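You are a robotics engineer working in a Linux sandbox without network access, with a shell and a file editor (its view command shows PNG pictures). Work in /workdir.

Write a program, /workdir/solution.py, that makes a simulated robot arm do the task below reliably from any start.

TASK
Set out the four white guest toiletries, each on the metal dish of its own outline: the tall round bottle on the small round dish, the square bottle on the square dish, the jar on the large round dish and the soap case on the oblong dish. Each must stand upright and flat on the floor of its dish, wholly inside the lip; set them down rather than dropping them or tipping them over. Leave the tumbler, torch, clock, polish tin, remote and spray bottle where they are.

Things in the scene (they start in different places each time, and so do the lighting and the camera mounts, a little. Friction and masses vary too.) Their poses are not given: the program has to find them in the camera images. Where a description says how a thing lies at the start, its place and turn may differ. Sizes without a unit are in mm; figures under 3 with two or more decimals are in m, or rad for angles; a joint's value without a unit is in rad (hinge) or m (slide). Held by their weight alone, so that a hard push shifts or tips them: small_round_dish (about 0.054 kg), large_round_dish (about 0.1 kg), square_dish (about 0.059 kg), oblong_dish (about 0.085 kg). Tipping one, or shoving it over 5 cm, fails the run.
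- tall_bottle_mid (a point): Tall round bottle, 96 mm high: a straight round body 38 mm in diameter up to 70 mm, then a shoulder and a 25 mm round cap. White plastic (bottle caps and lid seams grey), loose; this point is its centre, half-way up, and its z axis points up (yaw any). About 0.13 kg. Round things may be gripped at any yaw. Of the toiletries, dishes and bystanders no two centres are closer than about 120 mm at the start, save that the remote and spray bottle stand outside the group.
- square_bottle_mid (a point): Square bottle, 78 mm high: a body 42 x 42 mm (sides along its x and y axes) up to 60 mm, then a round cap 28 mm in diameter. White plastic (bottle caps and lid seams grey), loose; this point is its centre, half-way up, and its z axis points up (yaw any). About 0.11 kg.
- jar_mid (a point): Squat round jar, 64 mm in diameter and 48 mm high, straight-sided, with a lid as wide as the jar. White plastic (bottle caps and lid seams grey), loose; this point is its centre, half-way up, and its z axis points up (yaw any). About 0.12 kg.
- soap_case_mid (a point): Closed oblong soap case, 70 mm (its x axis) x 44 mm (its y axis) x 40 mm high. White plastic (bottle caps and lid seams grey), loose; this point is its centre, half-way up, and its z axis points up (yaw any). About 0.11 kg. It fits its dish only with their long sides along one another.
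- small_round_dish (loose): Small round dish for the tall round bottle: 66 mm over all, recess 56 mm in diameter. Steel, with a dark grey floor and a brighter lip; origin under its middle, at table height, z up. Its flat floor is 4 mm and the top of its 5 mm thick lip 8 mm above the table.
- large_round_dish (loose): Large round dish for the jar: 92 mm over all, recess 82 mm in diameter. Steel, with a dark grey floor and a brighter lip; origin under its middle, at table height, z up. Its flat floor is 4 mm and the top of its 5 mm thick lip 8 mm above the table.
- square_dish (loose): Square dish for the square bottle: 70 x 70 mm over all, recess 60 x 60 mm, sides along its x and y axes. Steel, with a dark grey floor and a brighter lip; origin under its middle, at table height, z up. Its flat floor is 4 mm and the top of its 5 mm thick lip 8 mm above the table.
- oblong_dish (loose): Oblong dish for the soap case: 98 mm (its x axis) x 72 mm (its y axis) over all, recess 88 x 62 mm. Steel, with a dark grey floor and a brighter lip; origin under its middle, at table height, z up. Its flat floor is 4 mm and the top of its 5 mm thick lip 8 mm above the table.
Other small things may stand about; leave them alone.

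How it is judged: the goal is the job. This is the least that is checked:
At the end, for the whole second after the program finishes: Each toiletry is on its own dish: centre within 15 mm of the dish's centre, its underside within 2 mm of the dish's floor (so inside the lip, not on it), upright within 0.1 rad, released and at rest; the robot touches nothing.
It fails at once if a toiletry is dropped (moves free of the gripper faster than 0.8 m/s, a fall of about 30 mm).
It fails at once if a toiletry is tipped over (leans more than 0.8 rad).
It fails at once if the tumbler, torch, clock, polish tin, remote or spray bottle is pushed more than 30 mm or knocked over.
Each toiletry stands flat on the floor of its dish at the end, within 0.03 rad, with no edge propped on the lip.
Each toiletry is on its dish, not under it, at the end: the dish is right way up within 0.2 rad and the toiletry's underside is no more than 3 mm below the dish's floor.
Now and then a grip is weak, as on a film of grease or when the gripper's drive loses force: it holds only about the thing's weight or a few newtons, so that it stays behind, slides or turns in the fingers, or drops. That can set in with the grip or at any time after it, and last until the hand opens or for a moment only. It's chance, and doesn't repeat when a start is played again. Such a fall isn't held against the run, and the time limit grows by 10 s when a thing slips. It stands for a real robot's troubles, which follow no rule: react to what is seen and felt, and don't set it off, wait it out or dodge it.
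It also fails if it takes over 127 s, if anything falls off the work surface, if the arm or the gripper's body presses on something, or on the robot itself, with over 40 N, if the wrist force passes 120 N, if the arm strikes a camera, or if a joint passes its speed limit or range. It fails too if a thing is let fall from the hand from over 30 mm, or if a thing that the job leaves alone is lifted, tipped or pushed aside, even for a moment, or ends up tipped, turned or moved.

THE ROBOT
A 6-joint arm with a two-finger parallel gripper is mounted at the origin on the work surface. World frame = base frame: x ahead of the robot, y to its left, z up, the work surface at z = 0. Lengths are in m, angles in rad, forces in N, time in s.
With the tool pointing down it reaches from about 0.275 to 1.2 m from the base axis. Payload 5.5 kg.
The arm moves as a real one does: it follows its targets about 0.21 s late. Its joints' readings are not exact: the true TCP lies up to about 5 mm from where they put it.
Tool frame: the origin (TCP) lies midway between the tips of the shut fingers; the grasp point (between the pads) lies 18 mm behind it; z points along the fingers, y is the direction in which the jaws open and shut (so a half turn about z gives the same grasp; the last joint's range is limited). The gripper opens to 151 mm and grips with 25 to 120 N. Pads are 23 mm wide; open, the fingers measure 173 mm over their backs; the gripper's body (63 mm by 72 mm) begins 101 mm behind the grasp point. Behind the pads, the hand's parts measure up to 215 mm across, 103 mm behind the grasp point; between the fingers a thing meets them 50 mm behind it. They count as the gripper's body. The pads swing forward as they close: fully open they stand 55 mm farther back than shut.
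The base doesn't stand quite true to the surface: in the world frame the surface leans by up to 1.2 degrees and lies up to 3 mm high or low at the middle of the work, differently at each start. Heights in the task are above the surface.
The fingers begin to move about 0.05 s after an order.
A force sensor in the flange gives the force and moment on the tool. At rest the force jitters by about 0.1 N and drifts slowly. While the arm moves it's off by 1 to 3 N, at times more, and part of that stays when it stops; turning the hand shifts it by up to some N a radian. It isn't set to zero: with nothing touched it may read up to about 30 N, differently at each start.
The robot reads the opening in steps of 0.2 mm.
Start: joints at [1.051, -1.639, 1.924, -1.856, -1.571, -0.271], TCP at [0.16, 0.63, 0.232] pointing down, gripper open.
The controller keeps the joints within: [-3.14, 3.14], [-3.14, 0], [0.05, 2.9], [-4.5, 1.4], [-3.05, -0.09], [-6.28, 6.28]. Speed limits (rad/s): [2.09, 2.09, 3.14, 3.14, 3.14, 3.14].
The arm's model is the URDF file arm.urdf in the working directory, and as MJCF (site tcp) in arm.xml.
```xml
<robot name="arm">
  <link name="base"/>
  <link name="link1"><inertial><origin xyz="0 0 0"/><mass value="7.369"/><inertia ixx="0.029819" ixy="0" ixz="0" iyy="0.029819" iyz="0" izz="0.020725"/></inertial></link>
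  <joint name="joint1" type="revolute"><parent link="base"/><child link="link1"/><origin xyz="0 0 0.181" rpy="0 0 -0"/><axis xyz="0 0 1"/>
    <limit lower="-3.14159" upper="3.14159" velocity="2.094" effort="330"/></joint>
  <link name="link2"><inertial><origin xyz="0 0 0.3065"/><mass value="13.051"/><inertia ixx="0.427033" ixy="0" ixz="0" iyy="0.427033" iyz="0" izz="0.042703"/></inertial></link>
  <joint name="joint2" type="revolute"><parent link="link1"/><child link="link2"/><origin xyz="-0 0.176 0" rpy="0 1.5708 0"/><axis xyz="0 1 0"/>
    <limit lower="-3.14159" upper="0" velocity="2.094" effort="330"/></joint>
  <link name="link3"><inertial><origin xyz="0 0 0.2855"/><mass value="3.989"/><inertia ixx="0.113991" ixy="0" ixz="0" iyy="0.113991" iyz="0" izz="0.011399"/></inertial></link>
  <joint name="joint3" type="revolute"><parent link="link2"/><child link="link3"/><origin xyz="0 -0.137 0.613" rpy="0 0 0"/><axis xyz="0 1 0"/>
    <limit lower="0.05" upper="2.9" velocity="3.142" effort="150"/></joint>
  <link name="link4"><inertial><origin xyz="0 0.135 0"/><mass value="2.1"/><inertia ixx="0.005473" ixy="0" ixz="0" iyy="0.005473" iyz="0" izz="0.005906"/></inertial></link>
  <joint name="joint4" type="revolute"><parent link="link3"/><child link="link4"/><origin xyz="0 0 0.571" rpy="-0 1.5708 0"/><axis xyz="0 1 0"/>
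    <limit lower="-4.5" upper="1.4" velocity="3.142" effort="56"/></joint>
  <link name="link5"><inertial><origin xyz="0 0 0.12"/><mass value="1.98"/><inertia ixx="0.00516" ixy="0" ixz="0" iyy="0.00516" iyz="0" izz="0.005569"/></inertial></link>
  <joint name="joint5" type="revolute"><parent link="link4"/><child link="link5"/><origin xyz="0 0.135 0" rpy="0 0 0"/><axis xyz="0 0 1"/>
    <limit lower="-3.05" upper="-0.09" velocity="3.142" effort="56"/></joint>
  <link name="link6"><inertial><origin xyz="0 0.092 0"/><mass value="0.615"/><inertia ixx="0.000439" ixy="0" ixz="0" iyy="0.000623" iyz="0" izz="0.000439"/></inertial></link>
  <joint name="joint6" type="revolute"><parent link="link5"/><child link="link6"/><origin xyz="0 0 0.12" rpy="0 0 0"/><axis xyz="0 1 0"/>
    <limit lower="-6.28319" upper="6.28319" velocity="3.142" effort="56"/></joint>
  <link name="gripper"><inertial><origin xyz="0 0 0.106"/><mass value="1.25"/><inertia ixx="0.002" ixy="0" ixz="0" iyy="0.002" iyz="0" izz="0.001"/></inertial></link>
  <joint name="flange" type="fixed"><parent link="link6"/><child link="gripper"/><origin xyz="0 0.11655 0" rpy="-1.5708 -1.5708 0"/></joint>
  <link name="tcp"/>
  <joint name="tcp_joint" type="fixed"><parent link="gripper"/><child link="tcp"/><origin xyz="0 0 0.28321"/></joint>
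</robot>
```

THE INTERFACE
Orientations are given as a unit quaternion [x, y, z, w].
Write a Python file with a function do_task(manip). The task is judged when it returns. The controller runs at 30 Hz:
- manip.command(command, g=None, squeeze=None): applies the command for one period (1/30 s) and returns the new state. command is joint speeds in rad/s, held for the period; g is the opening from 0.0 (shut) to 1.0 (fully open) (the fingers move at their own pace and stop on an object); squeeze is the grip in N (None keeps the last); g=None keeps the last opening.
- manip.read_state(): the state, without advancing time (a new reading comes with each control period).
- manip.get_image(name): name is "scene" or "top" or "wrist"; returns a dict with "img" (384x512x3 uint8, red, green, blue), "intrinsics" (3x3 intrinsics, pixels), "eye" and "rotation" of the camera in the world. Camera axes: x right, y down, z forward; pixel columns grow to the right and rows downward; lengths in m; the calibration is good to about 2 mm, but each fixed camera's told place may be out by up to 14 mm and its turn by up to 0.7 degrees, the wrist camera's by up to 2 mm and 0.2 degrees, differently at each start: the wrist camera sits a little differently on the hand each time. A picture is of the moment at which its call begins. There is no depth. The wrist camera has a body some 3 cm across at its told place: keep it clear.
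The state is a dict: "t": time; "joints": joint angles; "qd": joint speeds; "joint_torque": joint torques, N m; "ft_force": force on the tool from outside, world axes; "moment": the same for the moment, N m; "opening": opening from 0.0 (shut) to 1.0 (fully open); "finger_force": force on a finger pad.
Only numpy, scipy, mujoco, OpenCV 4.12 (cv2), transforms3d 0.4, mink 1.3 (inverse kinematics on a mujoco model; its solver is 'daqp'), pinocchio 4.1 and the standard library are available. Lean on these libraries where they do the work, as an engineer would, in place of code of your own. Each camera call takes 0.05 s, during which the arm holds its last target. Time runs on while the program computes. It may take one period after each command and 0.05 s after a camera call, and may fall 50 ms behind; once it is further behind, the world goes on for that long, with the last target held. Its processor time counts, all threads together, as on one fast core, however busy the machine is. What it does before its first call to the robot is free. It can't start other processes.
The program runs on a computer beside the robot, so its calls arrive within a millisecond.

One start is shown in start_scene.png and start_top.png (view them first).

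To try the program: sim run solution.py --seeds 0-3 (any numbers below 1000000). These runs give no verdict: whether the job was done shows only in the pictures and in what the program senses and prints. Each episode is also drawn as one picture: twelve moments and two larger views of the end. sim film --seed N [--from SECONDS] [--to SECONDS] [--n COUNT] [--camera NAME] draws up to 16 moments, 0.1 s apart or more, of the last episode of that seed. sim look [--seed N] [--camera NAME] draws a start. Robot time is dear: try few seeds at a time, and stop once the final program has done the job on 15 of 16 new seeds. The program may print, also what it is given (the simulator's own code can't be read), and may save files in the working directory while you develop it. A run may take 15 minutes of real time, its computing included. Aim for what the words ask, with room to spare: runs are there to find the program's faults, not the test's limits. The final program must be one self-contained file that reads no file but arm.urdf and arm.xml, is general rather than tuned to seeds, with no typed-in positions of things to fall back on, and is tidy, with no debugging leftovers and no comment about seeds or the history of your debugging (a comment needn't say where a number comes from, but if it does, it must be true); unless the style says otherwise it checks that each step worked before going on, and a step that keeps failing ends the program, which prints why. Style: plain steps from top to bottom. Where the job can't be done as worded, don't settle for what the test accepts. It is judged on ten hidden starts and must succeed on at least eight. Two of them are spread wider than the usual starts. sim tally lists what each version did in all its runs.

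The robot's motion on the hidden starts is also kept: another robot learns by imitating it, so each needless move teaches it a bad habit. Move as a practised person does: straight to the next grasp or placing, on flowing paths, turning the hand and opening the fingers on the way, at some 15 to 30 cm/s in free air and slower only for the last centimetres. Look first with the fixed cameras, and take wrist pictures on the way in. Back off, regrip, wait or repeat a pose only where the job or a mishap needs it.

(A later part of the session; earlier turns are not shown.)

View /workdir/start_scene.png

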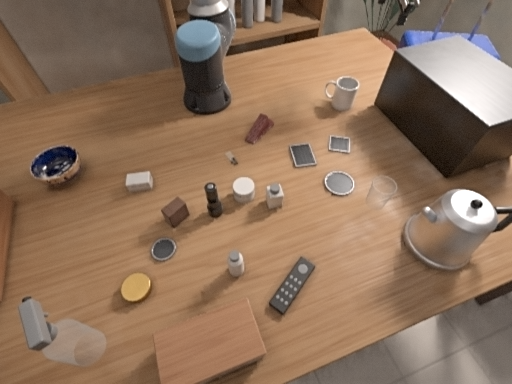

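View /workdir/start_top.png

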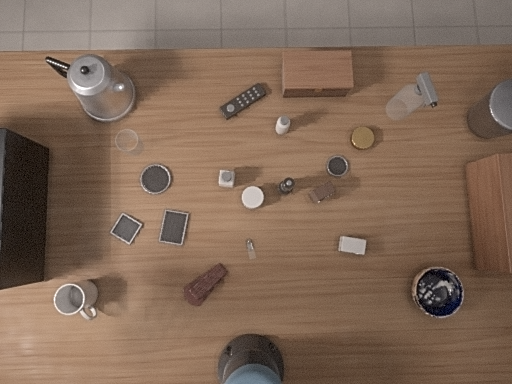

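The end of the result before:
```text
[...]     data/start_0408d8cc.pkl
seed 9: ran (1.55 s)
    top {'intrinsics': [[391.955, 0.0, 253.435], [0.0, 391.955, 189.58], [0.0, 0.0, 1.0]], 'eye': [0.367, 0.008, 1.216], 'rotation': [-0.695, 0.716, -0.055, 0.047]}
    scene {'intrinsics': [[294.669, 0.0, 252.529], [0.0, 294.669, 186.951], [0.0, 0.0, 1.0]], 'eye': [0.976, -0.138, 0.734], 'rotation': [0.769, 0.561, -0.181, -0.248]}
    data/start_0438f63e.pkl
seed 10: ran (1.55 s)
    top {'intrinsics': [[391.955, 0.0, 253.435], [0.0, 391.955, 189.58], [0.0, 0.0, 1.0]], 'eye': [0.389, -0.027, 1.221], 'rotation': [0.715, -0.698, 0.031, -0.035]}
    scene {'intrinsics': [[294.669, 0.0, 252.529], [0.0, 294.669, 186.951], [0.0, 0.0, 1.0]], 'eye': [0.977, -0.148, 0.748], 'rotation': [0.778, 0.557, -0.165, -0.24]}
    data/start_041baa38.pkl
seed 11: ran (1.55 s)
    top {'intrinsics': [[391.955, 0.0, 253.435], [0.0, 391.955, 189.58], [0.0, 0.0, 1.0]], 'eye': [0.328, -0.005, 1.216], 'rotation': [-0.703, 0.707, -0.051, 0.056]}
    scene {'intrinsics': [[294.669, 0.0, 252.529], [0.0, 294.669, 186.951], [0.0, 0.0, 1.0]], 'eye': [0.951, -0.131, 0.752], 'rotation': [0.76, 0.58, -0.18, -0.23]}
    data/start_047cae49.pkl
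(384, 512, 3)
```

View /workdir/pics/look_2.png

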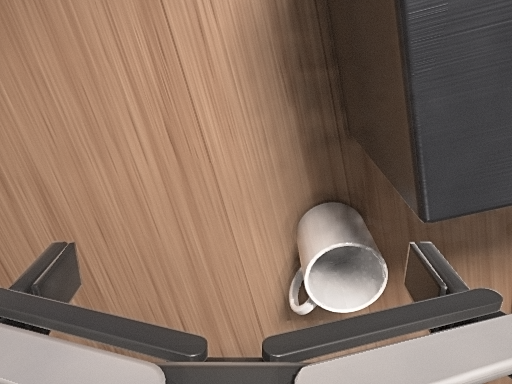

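```bash
cd /workdir; i=0; for h in 046ec110 03f03c77 043af36a 0456a03a 046e5790 04018001 03d825e1 0456a8af 0408d8cc 0438f63e 041baa38 047cae49; do mv data/start_$h.pkl data/s$i.pkl; i=$((i+1)); done; ls data
cat > mont.py <<'E'
import pickle,cv2,numpy as np
D=[pickle.load(open(f'data/s{i}.pkl','rb')) for i in range(12)]
for n in ('top','scene'):
  for k in range(2):
    ims=[d[n]['img'][:,:,::-1] for d in D[k*6:k*6+6]]
    cv2.imwrite(f'pics/m_{n}{k}.png',cv2.resize(np.vstack([np.hstack(ims[i:i+3]) for i in (0,3)]),None,fx=1.25,fy=1.25,interpolation=cv2.INTER_CUBIC))
E
python mont.py
```

View /workdir/pics/m_top0.png

View /workdir/pics/m_top1.png

View /workdir/pics/m_scene0.png

View /workdir/pics/m_scene1.png

```text
s0.pkl
s1.pkl
s10.pkl
s11.pkl
s2.pkl
s3.pkl
s4.pkl
s5.pkl
s6.pkl
s7.pkl
s8.pkl
s9.pkl
```

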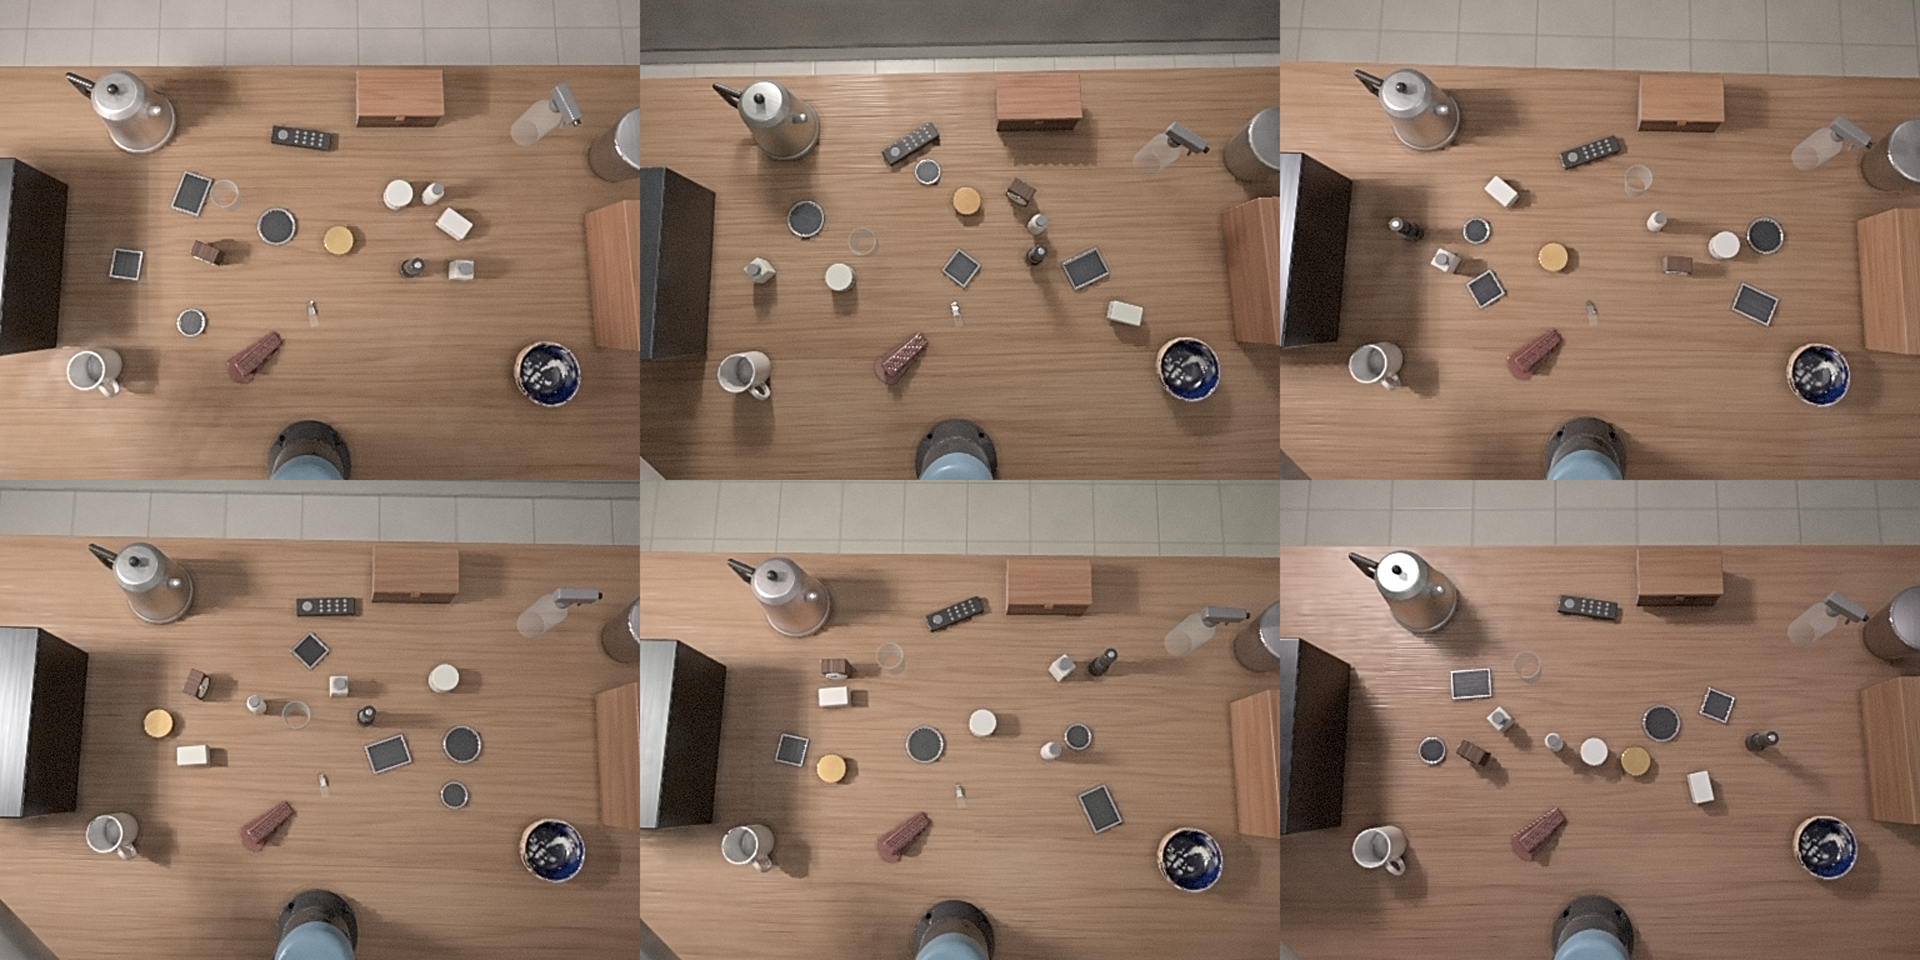

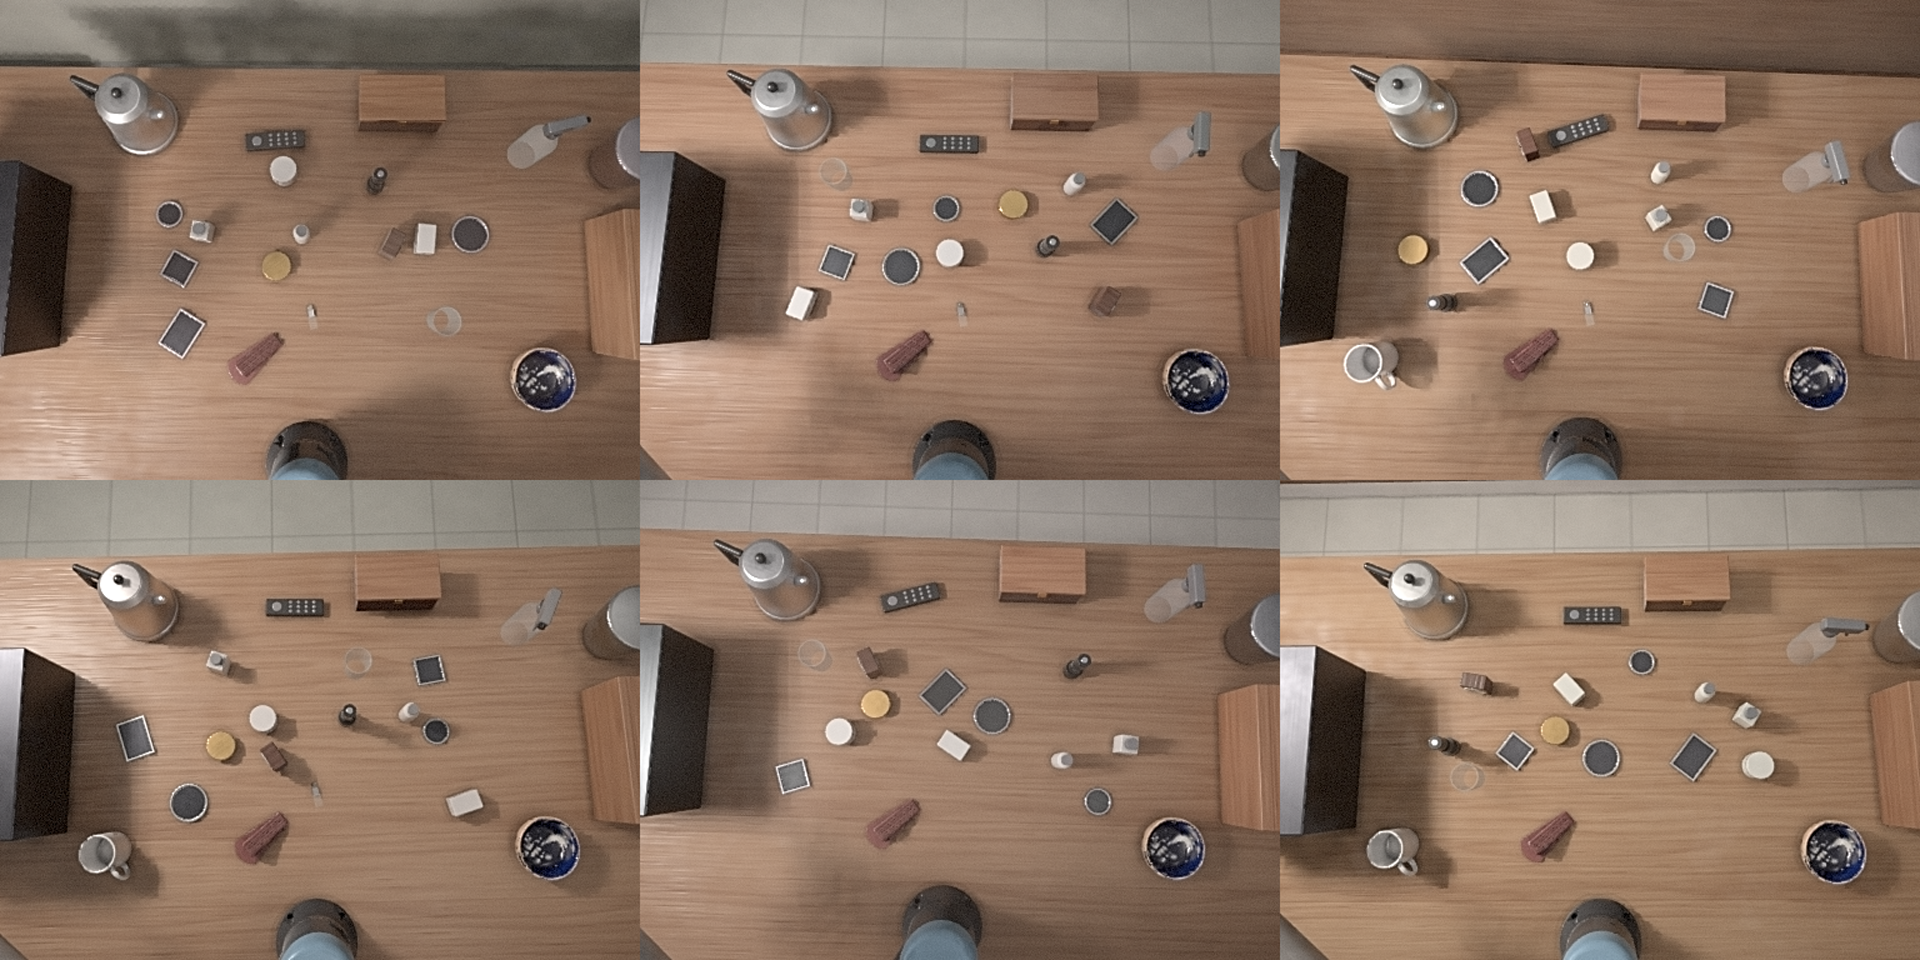

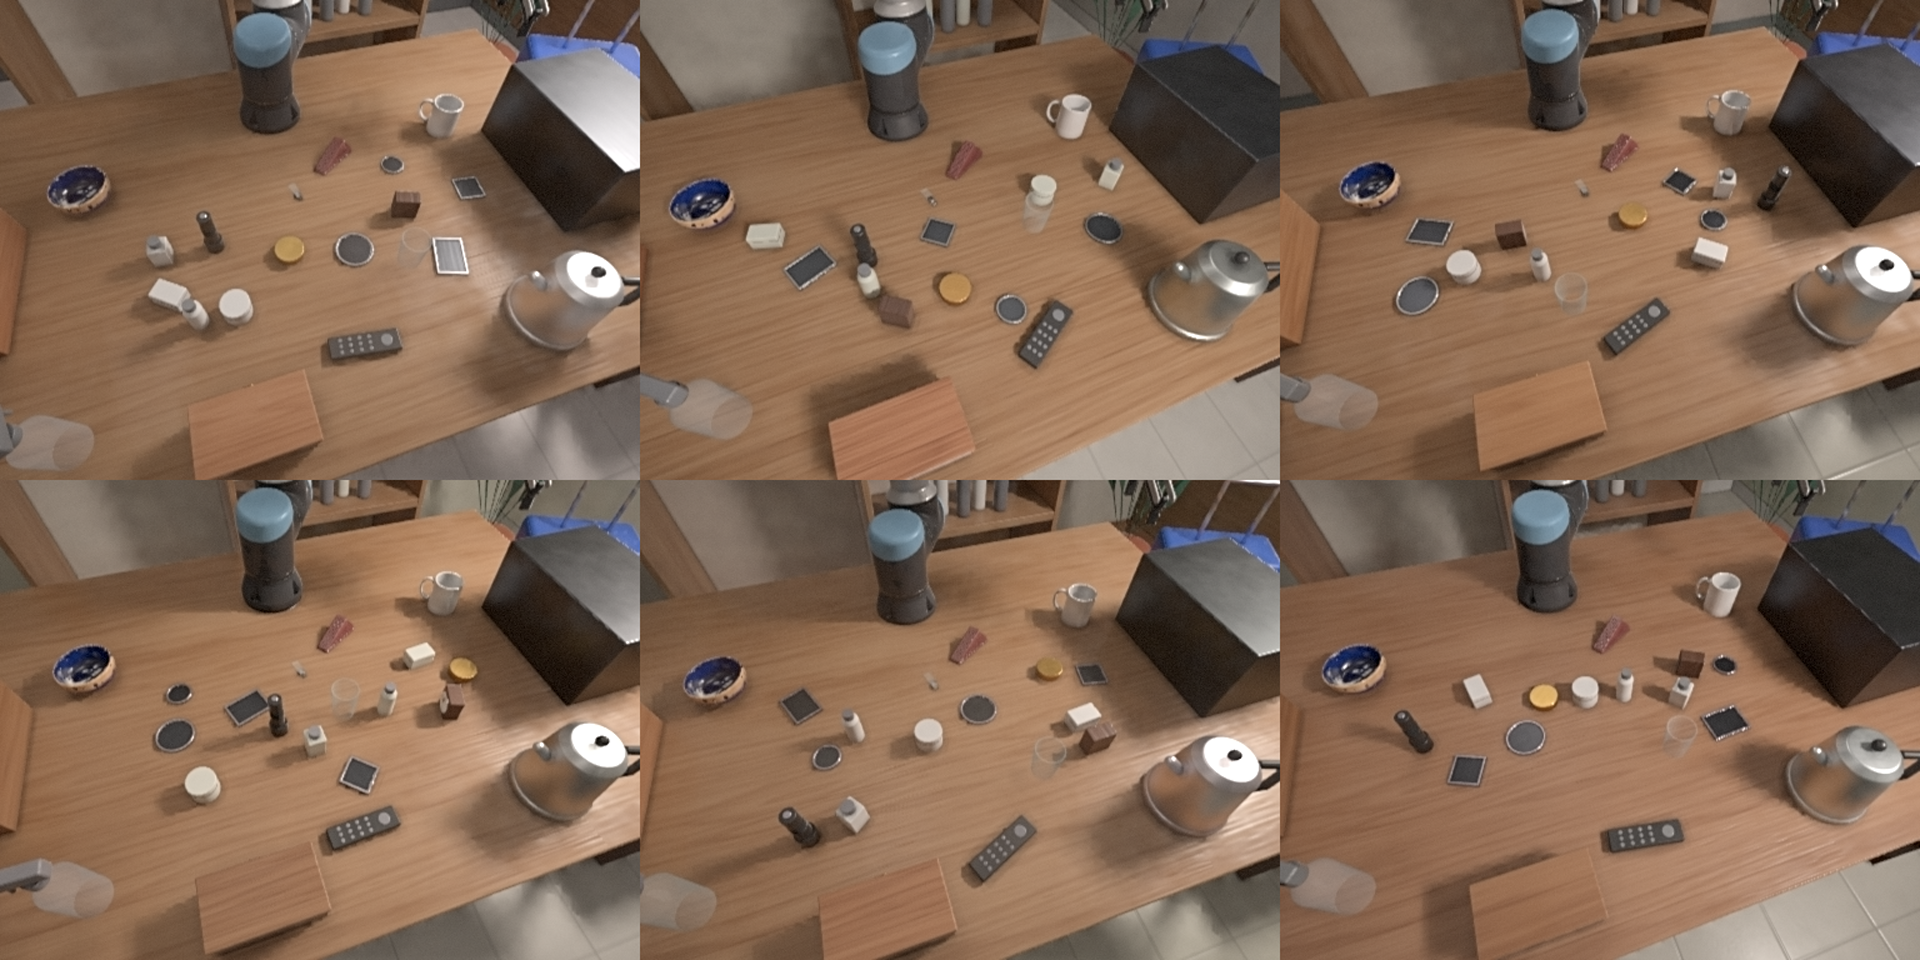

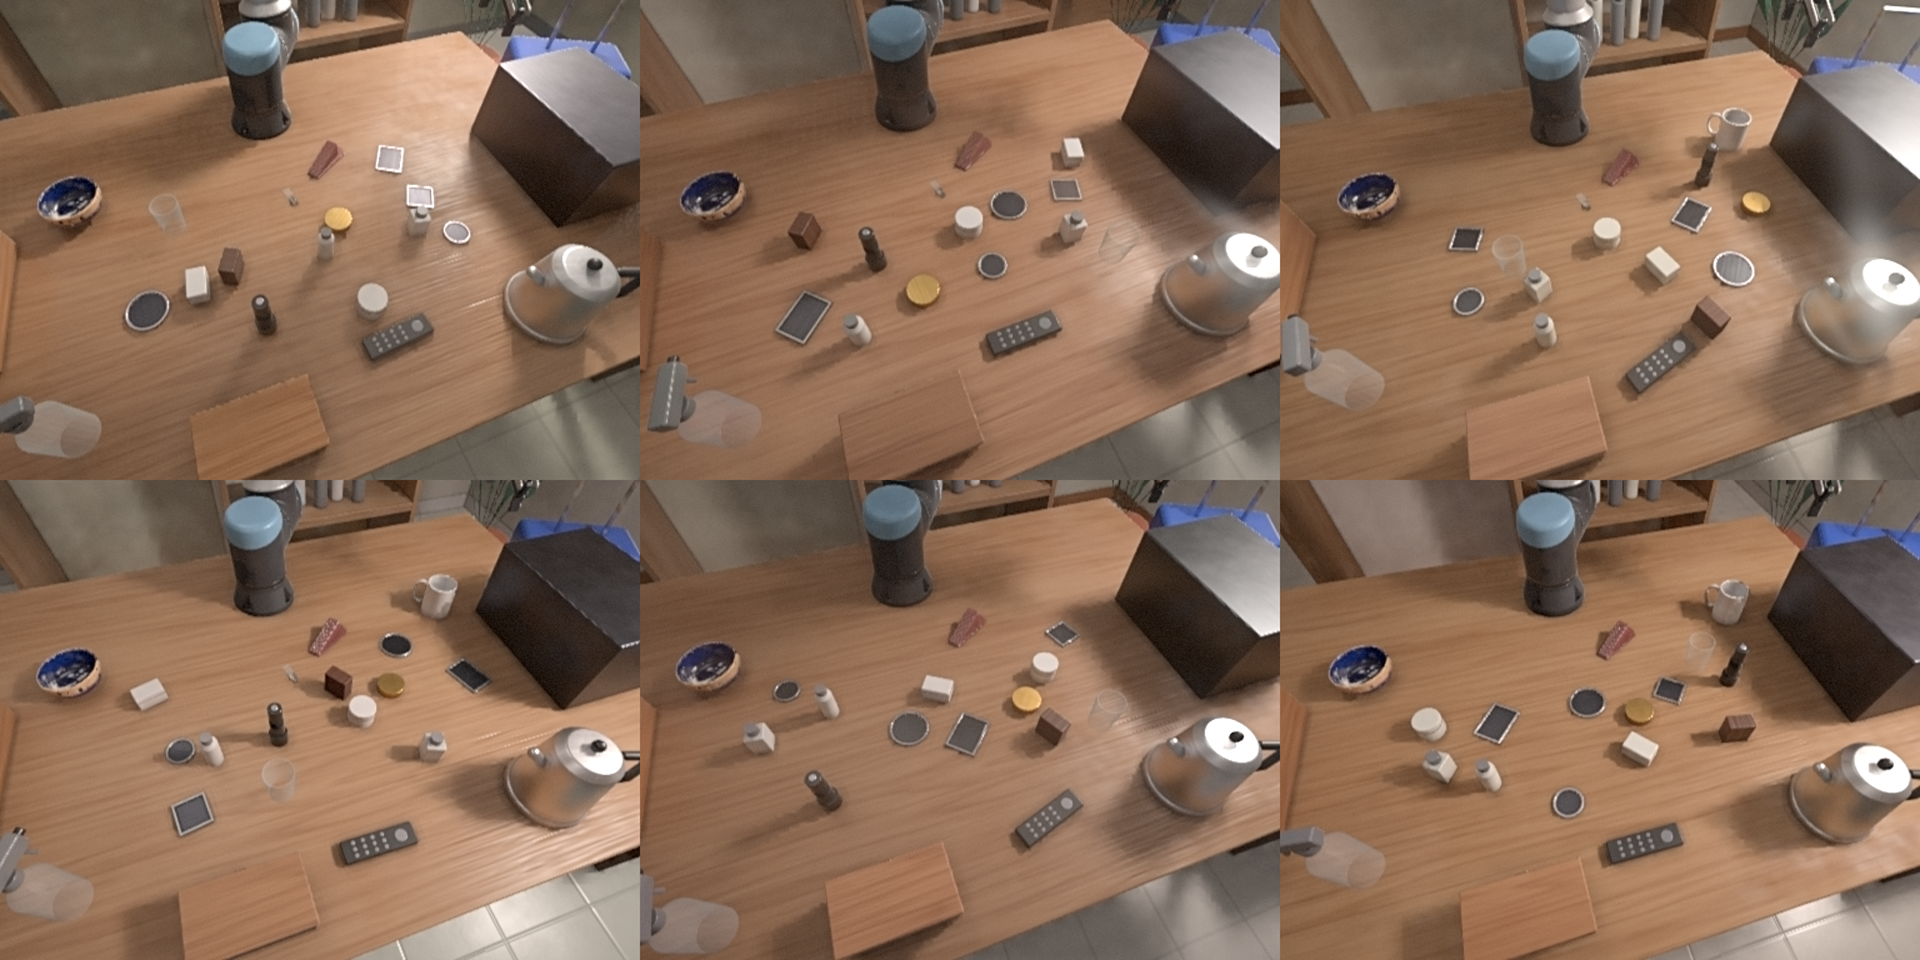

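```bash
cd /workdir; cat > a.py <<'E'
import pickle,cv2,numpy as np,mujoco
from scipy.spatial.transform import Rotation as Rot
np.set_printoptions(precision=4,suppress=True)
D=[pickle.load(open(f'data/s{i}.pkl','rb')) for i in range(12)]
m=mujoco.MjModel.from_xml_path('arm.xml');d=mujoco.MjData(m)
for x in D[:4]:
    d.qpos[:]=x['state']['joints'];mujoco.mj_kinematics(m,d)
    p=d.site_xpos[0];R=d.site_xmat[0].reshape(3,3)
    print(p,R.T@(x['wrist']['eye']-p));print(R.T@Rot.from_quat(x['wrist']['rotation']).as_matrix())
print(R)
def ortho(c,z=0,res=.001):
    xs=np.arange(1.0,0.05,-res);ys=np.arange(.85,-.85,-res)
    X,Y=np.meshgrid(xs,ys,indexing='ij');P=np.stack([X,Y,0*X+z],-1)
    q=(P-c['eye'])@Rot.from_quat(c['rotation']).as_matrix()@np.array(c['intrinsics']).T
    return cv2.remap(c['img'],(q[...,0]/q[...,2]).astype('f'),(q[...,1]/q[...,2]).astype('f'),cv2.INTER_CUBIC)
o=ortho(D[10]['top'])[:,:,::-1].copy()
for x in np.arange(.1,1,.1): cv2.putText(o,'%.1f'%x,(0,int((1-x)*1000)),0,.6,(0,255,0));cv2.line(o,(0,int((1-x)*1000)),(1700,int((1-x)*1000)),(0,160,0))
for y in np.arange(-.8,.81,.1): cv2.putText(o,'%.1f'%y,(int((.85-y)*1000),20),0,.6,(0,255,0));cv2.line(o,(int((.85-y)*1000),0),(int((.85-y)*1000),950),(0,160,0))
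cv2.imwrite('pics/o.png',o)
ims=[]
for i in (0,1,5,6,9,10):
    f=D[i]['top']['img'].astype('f')
    s=(f[...,0]-f[...,2])/(f[...,0]+f[...,2]+10)
    ims.append(cv2.resize(np.clip(s*700+40,0,255).astype('u1')[70:330,40:490],None,fx=2,fy=2,interpolation=cv2.INTER_NEAREST))
cv2.imwrite('pics/c.png',np.vstack([np.hstack(ims[i:i+2]) for i in (0,2,4)]))
E
python a.py
```

View /workdir/pics/o.png

View /workdir/pics/c.png

```text
[0.1601 0.63   0.232 ] [ 0.0996  0.007  -0.2234]
[[ 0.0006 -0.9307 -0.3657]
 [ 1.      0.0005  0.0004]
 [-0.0002 -0.3657  0.9307]]
[0.1601 0.63   0.232 ] [ 0.0996  0.007  -0.2234]
[[ 0.0006 -0.9307 -0.3657]
 [ 1.      0.0005  0.0004]
 [-0.0002 -0.3657  0.9307]]
[0.1601 0.63   0.232 ] [ 0.0996  0.007  -0.2234]
[[ 0.0006 -0.9307 -0.3657]
 [ 1.      0.0005  0.0004]
 [-0.0002 -0.3657  0.9307]]
[0.1601 0.63   0.232 ] [ 0.0996  0.007  -0.2234]
[[ 0.0006 -0.9307 -0.3657]
 [ 1.      0.0005  0.0004]
 [-0.0002 -0.3657  0.9307]]
[[ 0.2462  0.9692  0.    ]
 [ 0.9692 -0.2462 -0.    ]
 [-0.      0.     -1.    ]]
```

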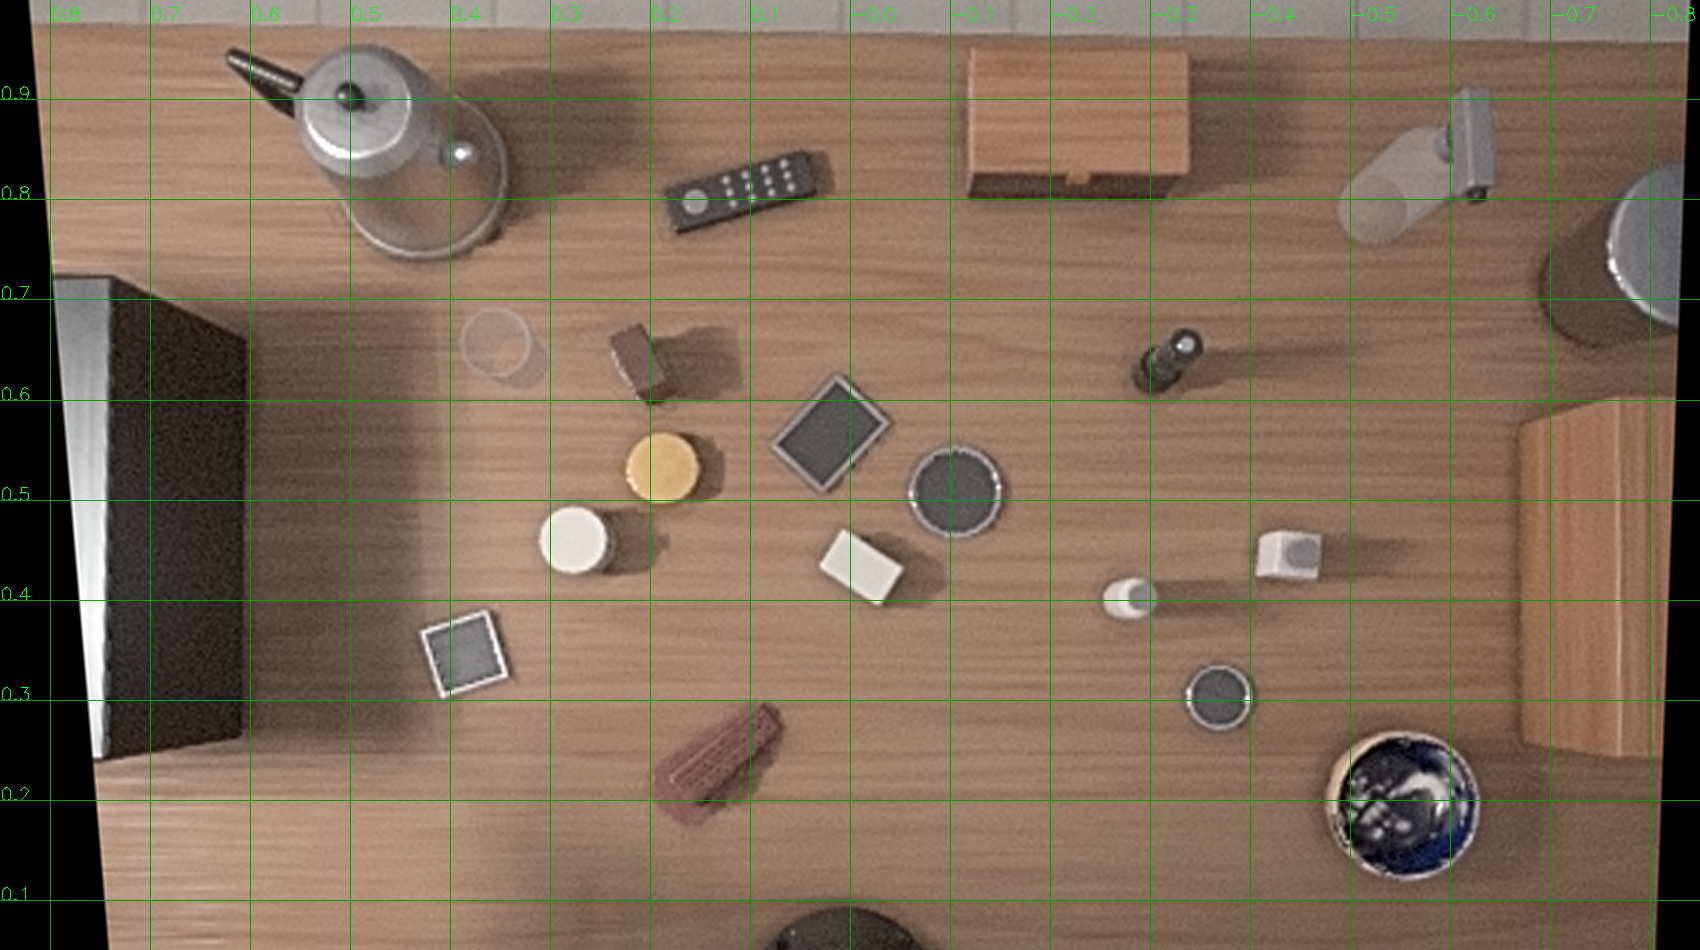

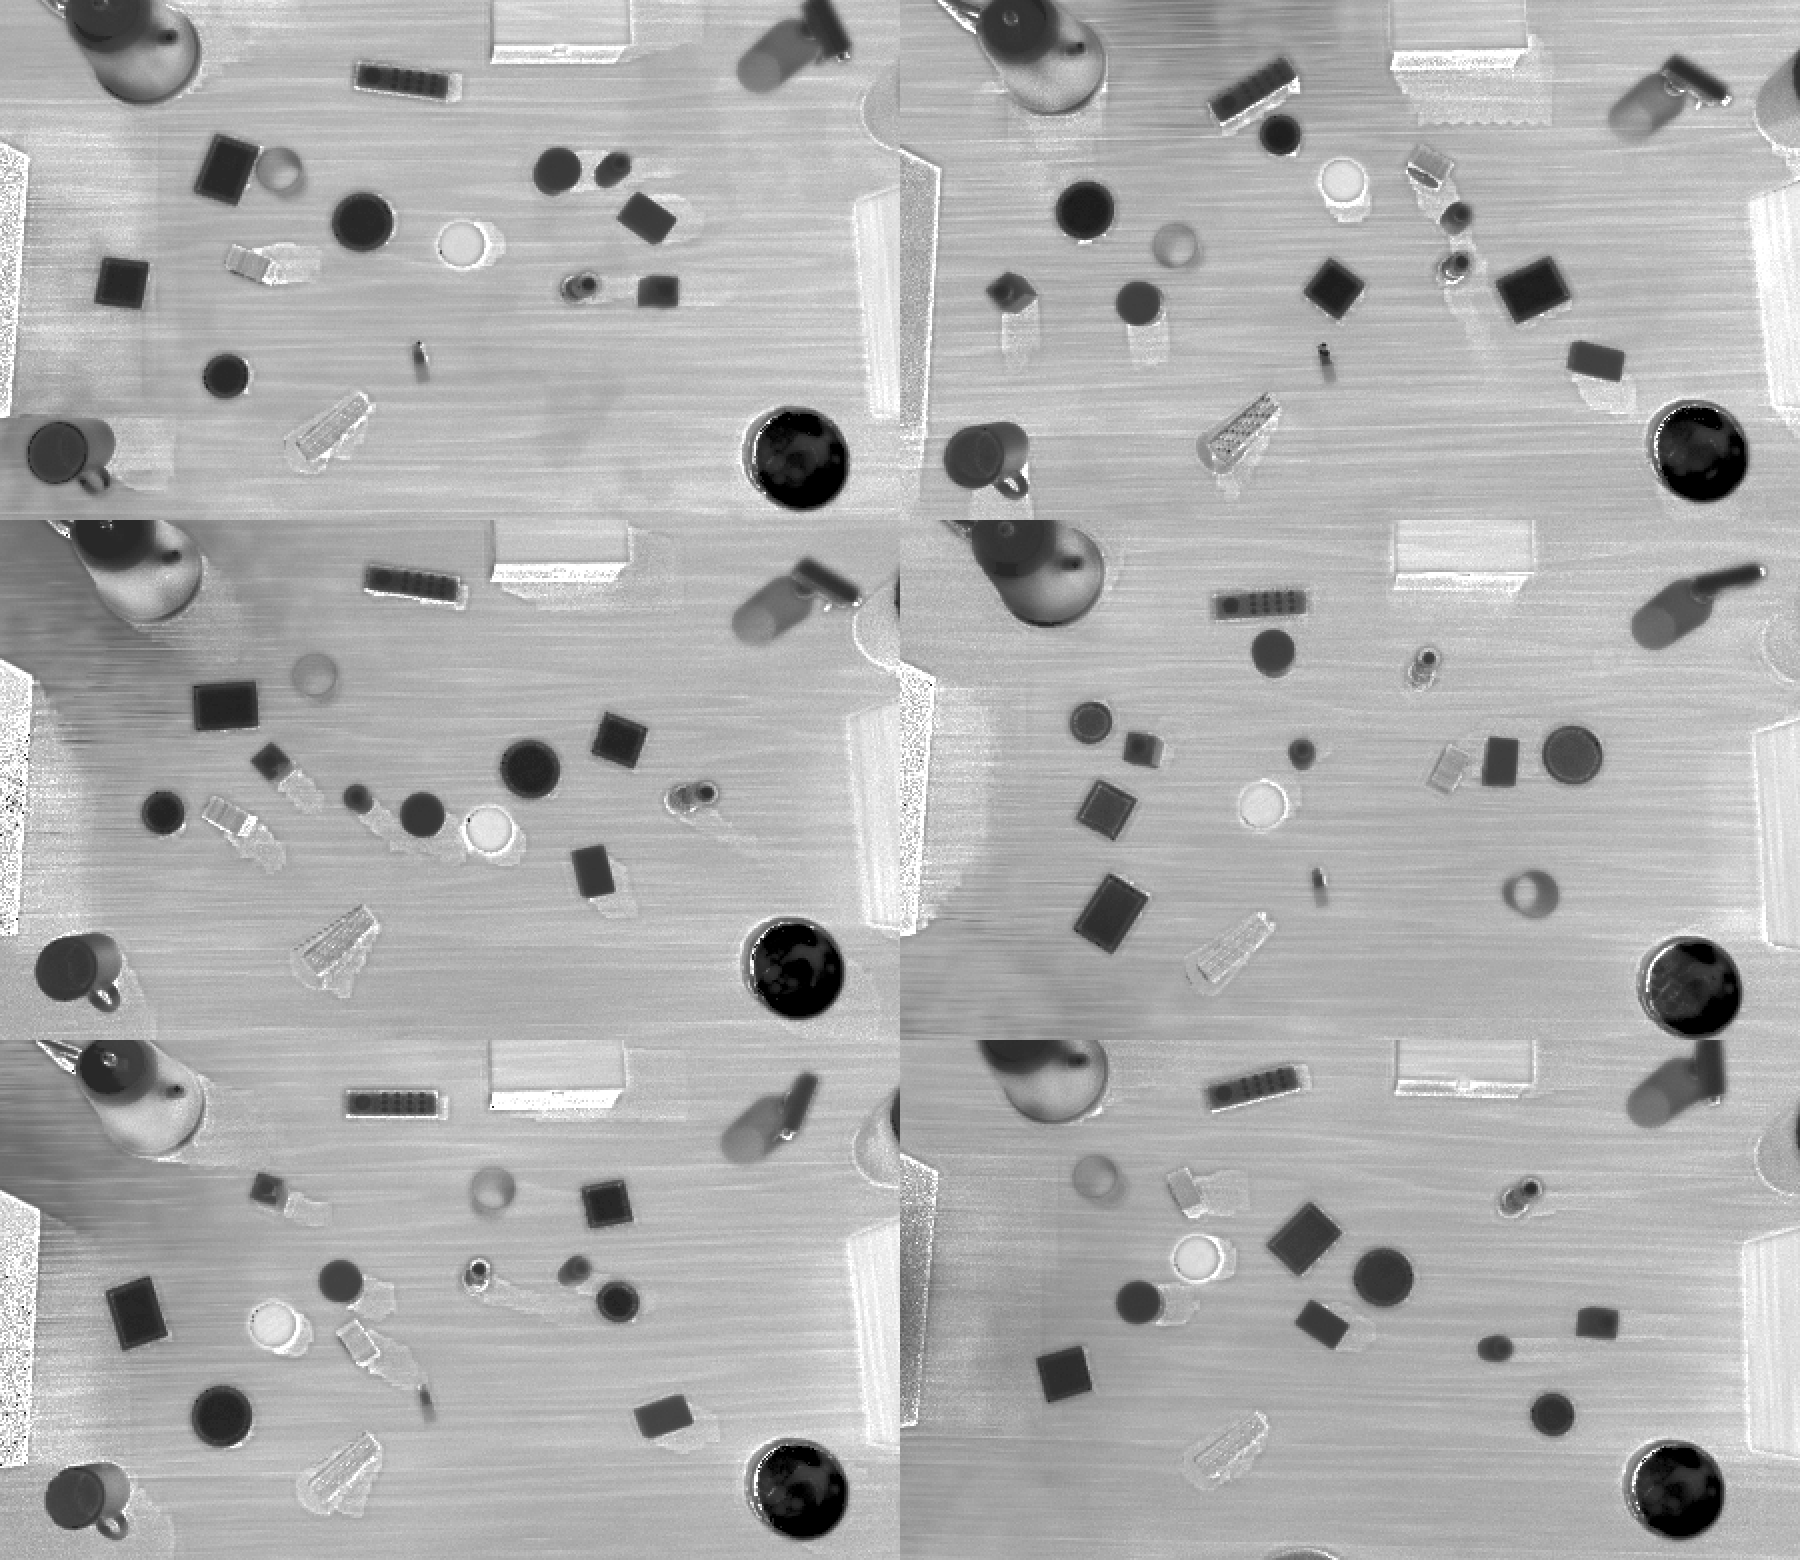

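```bash
cd /workdir; cat > p1.py <<'E'
"""Set four toiletries on their dishes.

A pose is [x, y, z, yaw]: of the middle of a thing's underside, or of the TCP with the
hand pointing down. Lengths are in m and angles in rad.
"""
import itertools

import cv2
import mujoco
import numpy as np
from scipy import ndimage
from scipy.optimize import least_squares, linear_sum_assignment
from scipy.spatial.transform import Rotation

cv2.setNumThreads(1)


class Failure(Exception):
    """A step could not be done; the message says why."""


# ---------------------------------------------------------------- shapes

def cylinder(diameter, bottom, top, top_diameter=None):
    angles = np.linspace(0, 2 * np.pi, 36, endpoint=False)
    return np.array([[d / 2 * np.cos(a), d / 2 * np.sin(a), z] for a in angles
                     for d, z in ((diameter, bottom), (top_diameter or diameter, top))])


def box(length, width, bottom, top):
    return np.array(list(itertools.product((-length / 2, length / 2),
                                           (-width / 2, width / 2), (bottom, top))))


# Each shape is a list of convex parts.
SHAPE = {
    "tall bottle": [np.vstack([cylinder(.038, 0, .070), cylinder(.025, .070, .078)]),
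                    cylinder(.025, .070, .096)],
    "square bottle": [box(.042, .042, 0, .060), cylinder(.028, .060, .078)],
    "jar": [cylinder(.064, 0, .048)],
    "soap case": [box(.070, .044, 0, .040)],
    "small round dish": [cylinder(.066, 0, .008)],
    "square dish": [box(.070, .070, 0, .008)],
    "large round dish": [cylinder(.092, 0, .008)],
    "oblong dish": [box(.098, .072, 0, .008)],
}
DISH_OF = {"tall bottle": "small round dish", "square bottle": "square dish",
           "jar": "large round dish", "soap case": "oblong dish"}
# The least turn after which a thing looks the same; round things are not listed.
SYMMETRY = {"square bottle": np.pi / 2, "square dish": np.pi / 2,
            "soap case": np.pi, "oblong dish": np.pi}


def wrap(angle, period=2 * np.pi):
    return (angle + period / 2) % period - period / 2


def about_z(yaw):
    c, s = np.cos(yaw), np.sin(yaw)
    return np.array([[c, -s, 0], [s, c, 0], [0, 0, 1]])


def posed(parts, pose):
    return [part @ about_z(pose[3]).T + pose[:3] for part in parts]


# ---------------------------------------------------------------- pictures

class View:
    """A picture with its camera. The wood is warm in colour; plastic and steel are grey."""

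    def __init__(self, shot):
        self.K = np.array(shot["intrinsics"], float)
        self.eye = np.array(shot["eye"], float)
        self.R = Rotation.from_quat(shot["rotation"]).as_matrix()
        self.rgb = shot["img"].astype(np.float32)
        small = cv2.resize(shot["img"], None, fx=.25, fy=.25, interpolation=cv2.INTER_AREA)
        self.wood = cv2.resize(cv2.medianBlur(small, 21), None, fx=4, fy=4).astype(np.float32)
        self.grey = 1 - self.warmth(self.rgb) / np.maximum(self.warmth(self.wood), .08)
        self.bright = self.rgb[..., 1] / np.maximum(self.wood[..., 1], 40)

    @staticmethod
    def warmth(rgb):
        return (rgb[..., 0] - rgb[..., 2]) / (rgb[..., 0] + rgb[..., 2] + 10)

    def project(self, points):
        p = (points - self.eye) @ self.R @ self.K.T
        return p[..., :2] / np.maximum(p[..., 2:], .01)

    def on_plane(self, pixel, z):
        ray = self.R @ np.linalg.solve(self.K, [*pixel, 1])
        return self.eye + ray * (z - self.eye[2]) / ray[2]


def sample(image, pixels):
    pixels = pixels.astype(np.float32)
    return cv2.remap(image, pixels[..., 0], pixels[..., 1], cv2.INTER_LINEAR,
                     borderMode=cv2.BORDER_REPLICATE)


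def hull(view, part):
    """The corners of a convex part's outline, their pixels and its sides' outward normals."""
    pixels = view.project(part)
    order = cv2.convexHull(pixels.astype(np.float32), returnPoints=False)[:, 0]
    order = np.append(order, order[0])
    sides = np.diff(pixels[order], axis=0)
    lengths = np.hypot(*sides.T) + 1e-9
    return part[order], pixels[order[:-1]], sides[:, ::-1] * [1, -1] / lengths[:, None], lengths


def outside(pixels, outline_hull, margin):
    _, corners, normals, _ = outline_hull
    return (pixels @ normals.T - (corners * normals).sum(1)).max(1) > margin


def outline(view, parts, count=48):
    """Points in space along a shape's outline, and the outline's normals in the picture."""
    hulls = [hull(view, part) for part in parts]
    points, normals = [], []
    for this in hulls:
        corners, _, side_normals, lengths = this
        ends = np.cumsum(lengths)
        along = (np.arange(count) + .5) / count * ends[-1]
        side = np.searchsorted(ends, along)
        back = ((ends[side] - along) / lengths[side])[:, None]
        p = corners[side] * back + corners[side + 1] * (1 - back)
        keep = np.ones(count, bool)
        for other in hulls:
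            if other is not this:
                keep &= outside(view.project(p), other, 0)
        points.append(p[keep])
        normals.append(side_normals[side[keep]])
    return np.vstack(points), np.vstack(normals)


def shift_along_normals(view, points, normals, motions):
    """How many pixels the outline moves outward for a unit of each motion of its points."""
    pixels = view.project(points)
    return np.stack([((view.project(points + 1e-4 * m) - pixels) * normals).sum(1) / 1e-4
                     for m in motions], 1)


def pose_motions(points, pose):
    return [*np.eye(3), (points - pose[:3])[:, [1, 0, 2]] * [-1, 1, 0]]


def fit_blob(view, parts, pose, reaches=(6, 4, 3, 2, 2)):
    """Slide and turn a shape onto the grey patch it overlaps. Returns the pose and a score."""
    pose = np.array(pose, float)
    for reach in reaches:
        points, normals = outline(view, parts, 32)
        steps = np.linspace(-reach, reach, 9)[:, None]
        grey = sample(view.grey, view.project(points)[:, None] + steps * normals[:, None])
        cover = np.clip((grey - .15) / .4, 0, 1)
        offset = (2 * cover.mean(1) - 1) * reach
        J = shift_along_normals(view, points, normals, pose_motions(points, pose))
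        pose += np.linalg.solve(J.T @ J + np.diag([1e3, 1e3, 1e14, 20]), J.T @ offset)
    return pose, np.mean(cover[:, 1] - cover[:, -2])


def best_fit(view, parts, pixel, symmetry):
    """The best fit of a shape that stands on the table with its middle at about a pixel."""
    x, y, _ = view.on_plane(pixel, parts[0][:, 2].mean())
    yaws = np.arange(0, symmetry, np.pi / 4) if symmetry else [0]
    return max((fit_blob(view, parts, [x, y, 0, yaw]) for yaw in yaws), key=lambda fit: fit[1])


def grey_patches(view):
    """The middle pixels of the grey patches of about a toiletry's or dish's size within reach."""
    depth = cv2.distanceTransform((cv2.blur(view.grey, (3, 3)) > .4).astype(np.uint8), cv2.DIST_L2, 5)
    depth = cv2.GaussianBlur(depth, (0, 0), 1.5)
    peaks = (depth == cv2.dilate(depth, np.ones((11, 11)))) & (depth > 3) & (depth < 20)
    pixels = []
    for pixel in cv2.connectedComponentsWithStats(peaks.astype(np.uint8))[3][1:]:
        x, y, _ = view.on_plane(pixel, 0)
        if x > 0 and .275 < np.hypot(x, y) < .95 and all(np.hypot(*(pixel - p)) > 9 for p in pixels):
            pixels.append(pixel)
    return pixels


def whiteness(view, parts, pose):
    """Near 1 for white plastic, near 0 for the floor of a dish."""
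    body = posed(parts, pose)[0]
    inner = body.mean(0) + .65 * (body - body.mean(0))
    bright = np.percentile(sample(view.bright, view.project(inner)[None]), 70)
    return np.clip((bright - .8) / .6, 0, 1)


def find_things(top):
    """Match the eight shapes to the grey patches of the top picture."""
    patches = grey_patches(top)
    fits = [[best_fit(top, SHAPE[name], pixel, SYMMETRY.get(name)) for pixel in patches]
            for name in SHAPE]
    scores = np.array([[score - .4 * abs(whiteness(top, SHAPE[name], pose) - (name in DISH_OF))
                        for pose, score in row] for name, row in zip(SHAPE, fits)])
    poses = {list(SHAPE)[i]: fits[i][j][0]
             for i, j in zip(*linear_sum_assignment(-scores)) if scores[i, j] > .2}
    find_things.dbg=scores
    return poses
E
cat > t1.py <<'E'
from p1 import *
import pickle,time
np.set_printoptions(precision=2,suppress=True,linewidth=200)
ims=[]
for i in range(12):
    d=pickle.load(open(f'data/s{i}.pkl','rb'));t=time.time()
    top=View(d['top']);P=find_things(top);s=find_things.dbg
    r,c=linear_sum_assignment(-s);s2=s.copy();s2[r,c]=-1
    print(i,'%.2f'%(time.time()-t),s.shape,s[r,c],s2.max(1), 'mind %.3f'%min(np.hypot(*(a-b)[:2]) for a,b in itertools.combinations(P.values(),2)))
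    row=[]
    big=cv2.resize(d['top']['img'],None,fx=4,fy=4,interpolation=cv2.INTER_CUBIC)
    for n,p in P.items():
        for q in top.project(outline(top,posed(SHAPE[n],p))[0]): cv2.circle(big,tuple(np.round(q*4+1.5).astype(int)),1,(0,255,0),-1)
        u,v=(top.project(p[:3])*4).astype(int);row.append(big[v-80:v+80,u-80:u+80])
    ims.append(np.vstack(row))
cv2.imwrite('pics/f.png',np.hstack(ims)[:,:,::-1])
E
python t1.py
```

View /workdir/pics/f.png

```text
Traceback (most recent call last):
  File "/workdir/t1.py", line 9, in <module>
    print(i,'%.2f'%(time.time()-t),s.shape,s[r,c],s2.max(1), 'mind %.3f'%min(np.hypot(*(a-b)[:2]) for a,b in itertools.combinations(P.values(),2)))
                                                                         ~~~^^^^^^^^^^^^^^^^^^^^^^^^^^^^^^^^^^^^^^^^^^^^^^^^^^^^^^^^^^^^^^^^^^^^^^
ValueError: min() iterable argument is empty
```

```text
The path /workdir/pics/f.png does not exist. Please provide a valid path.
```

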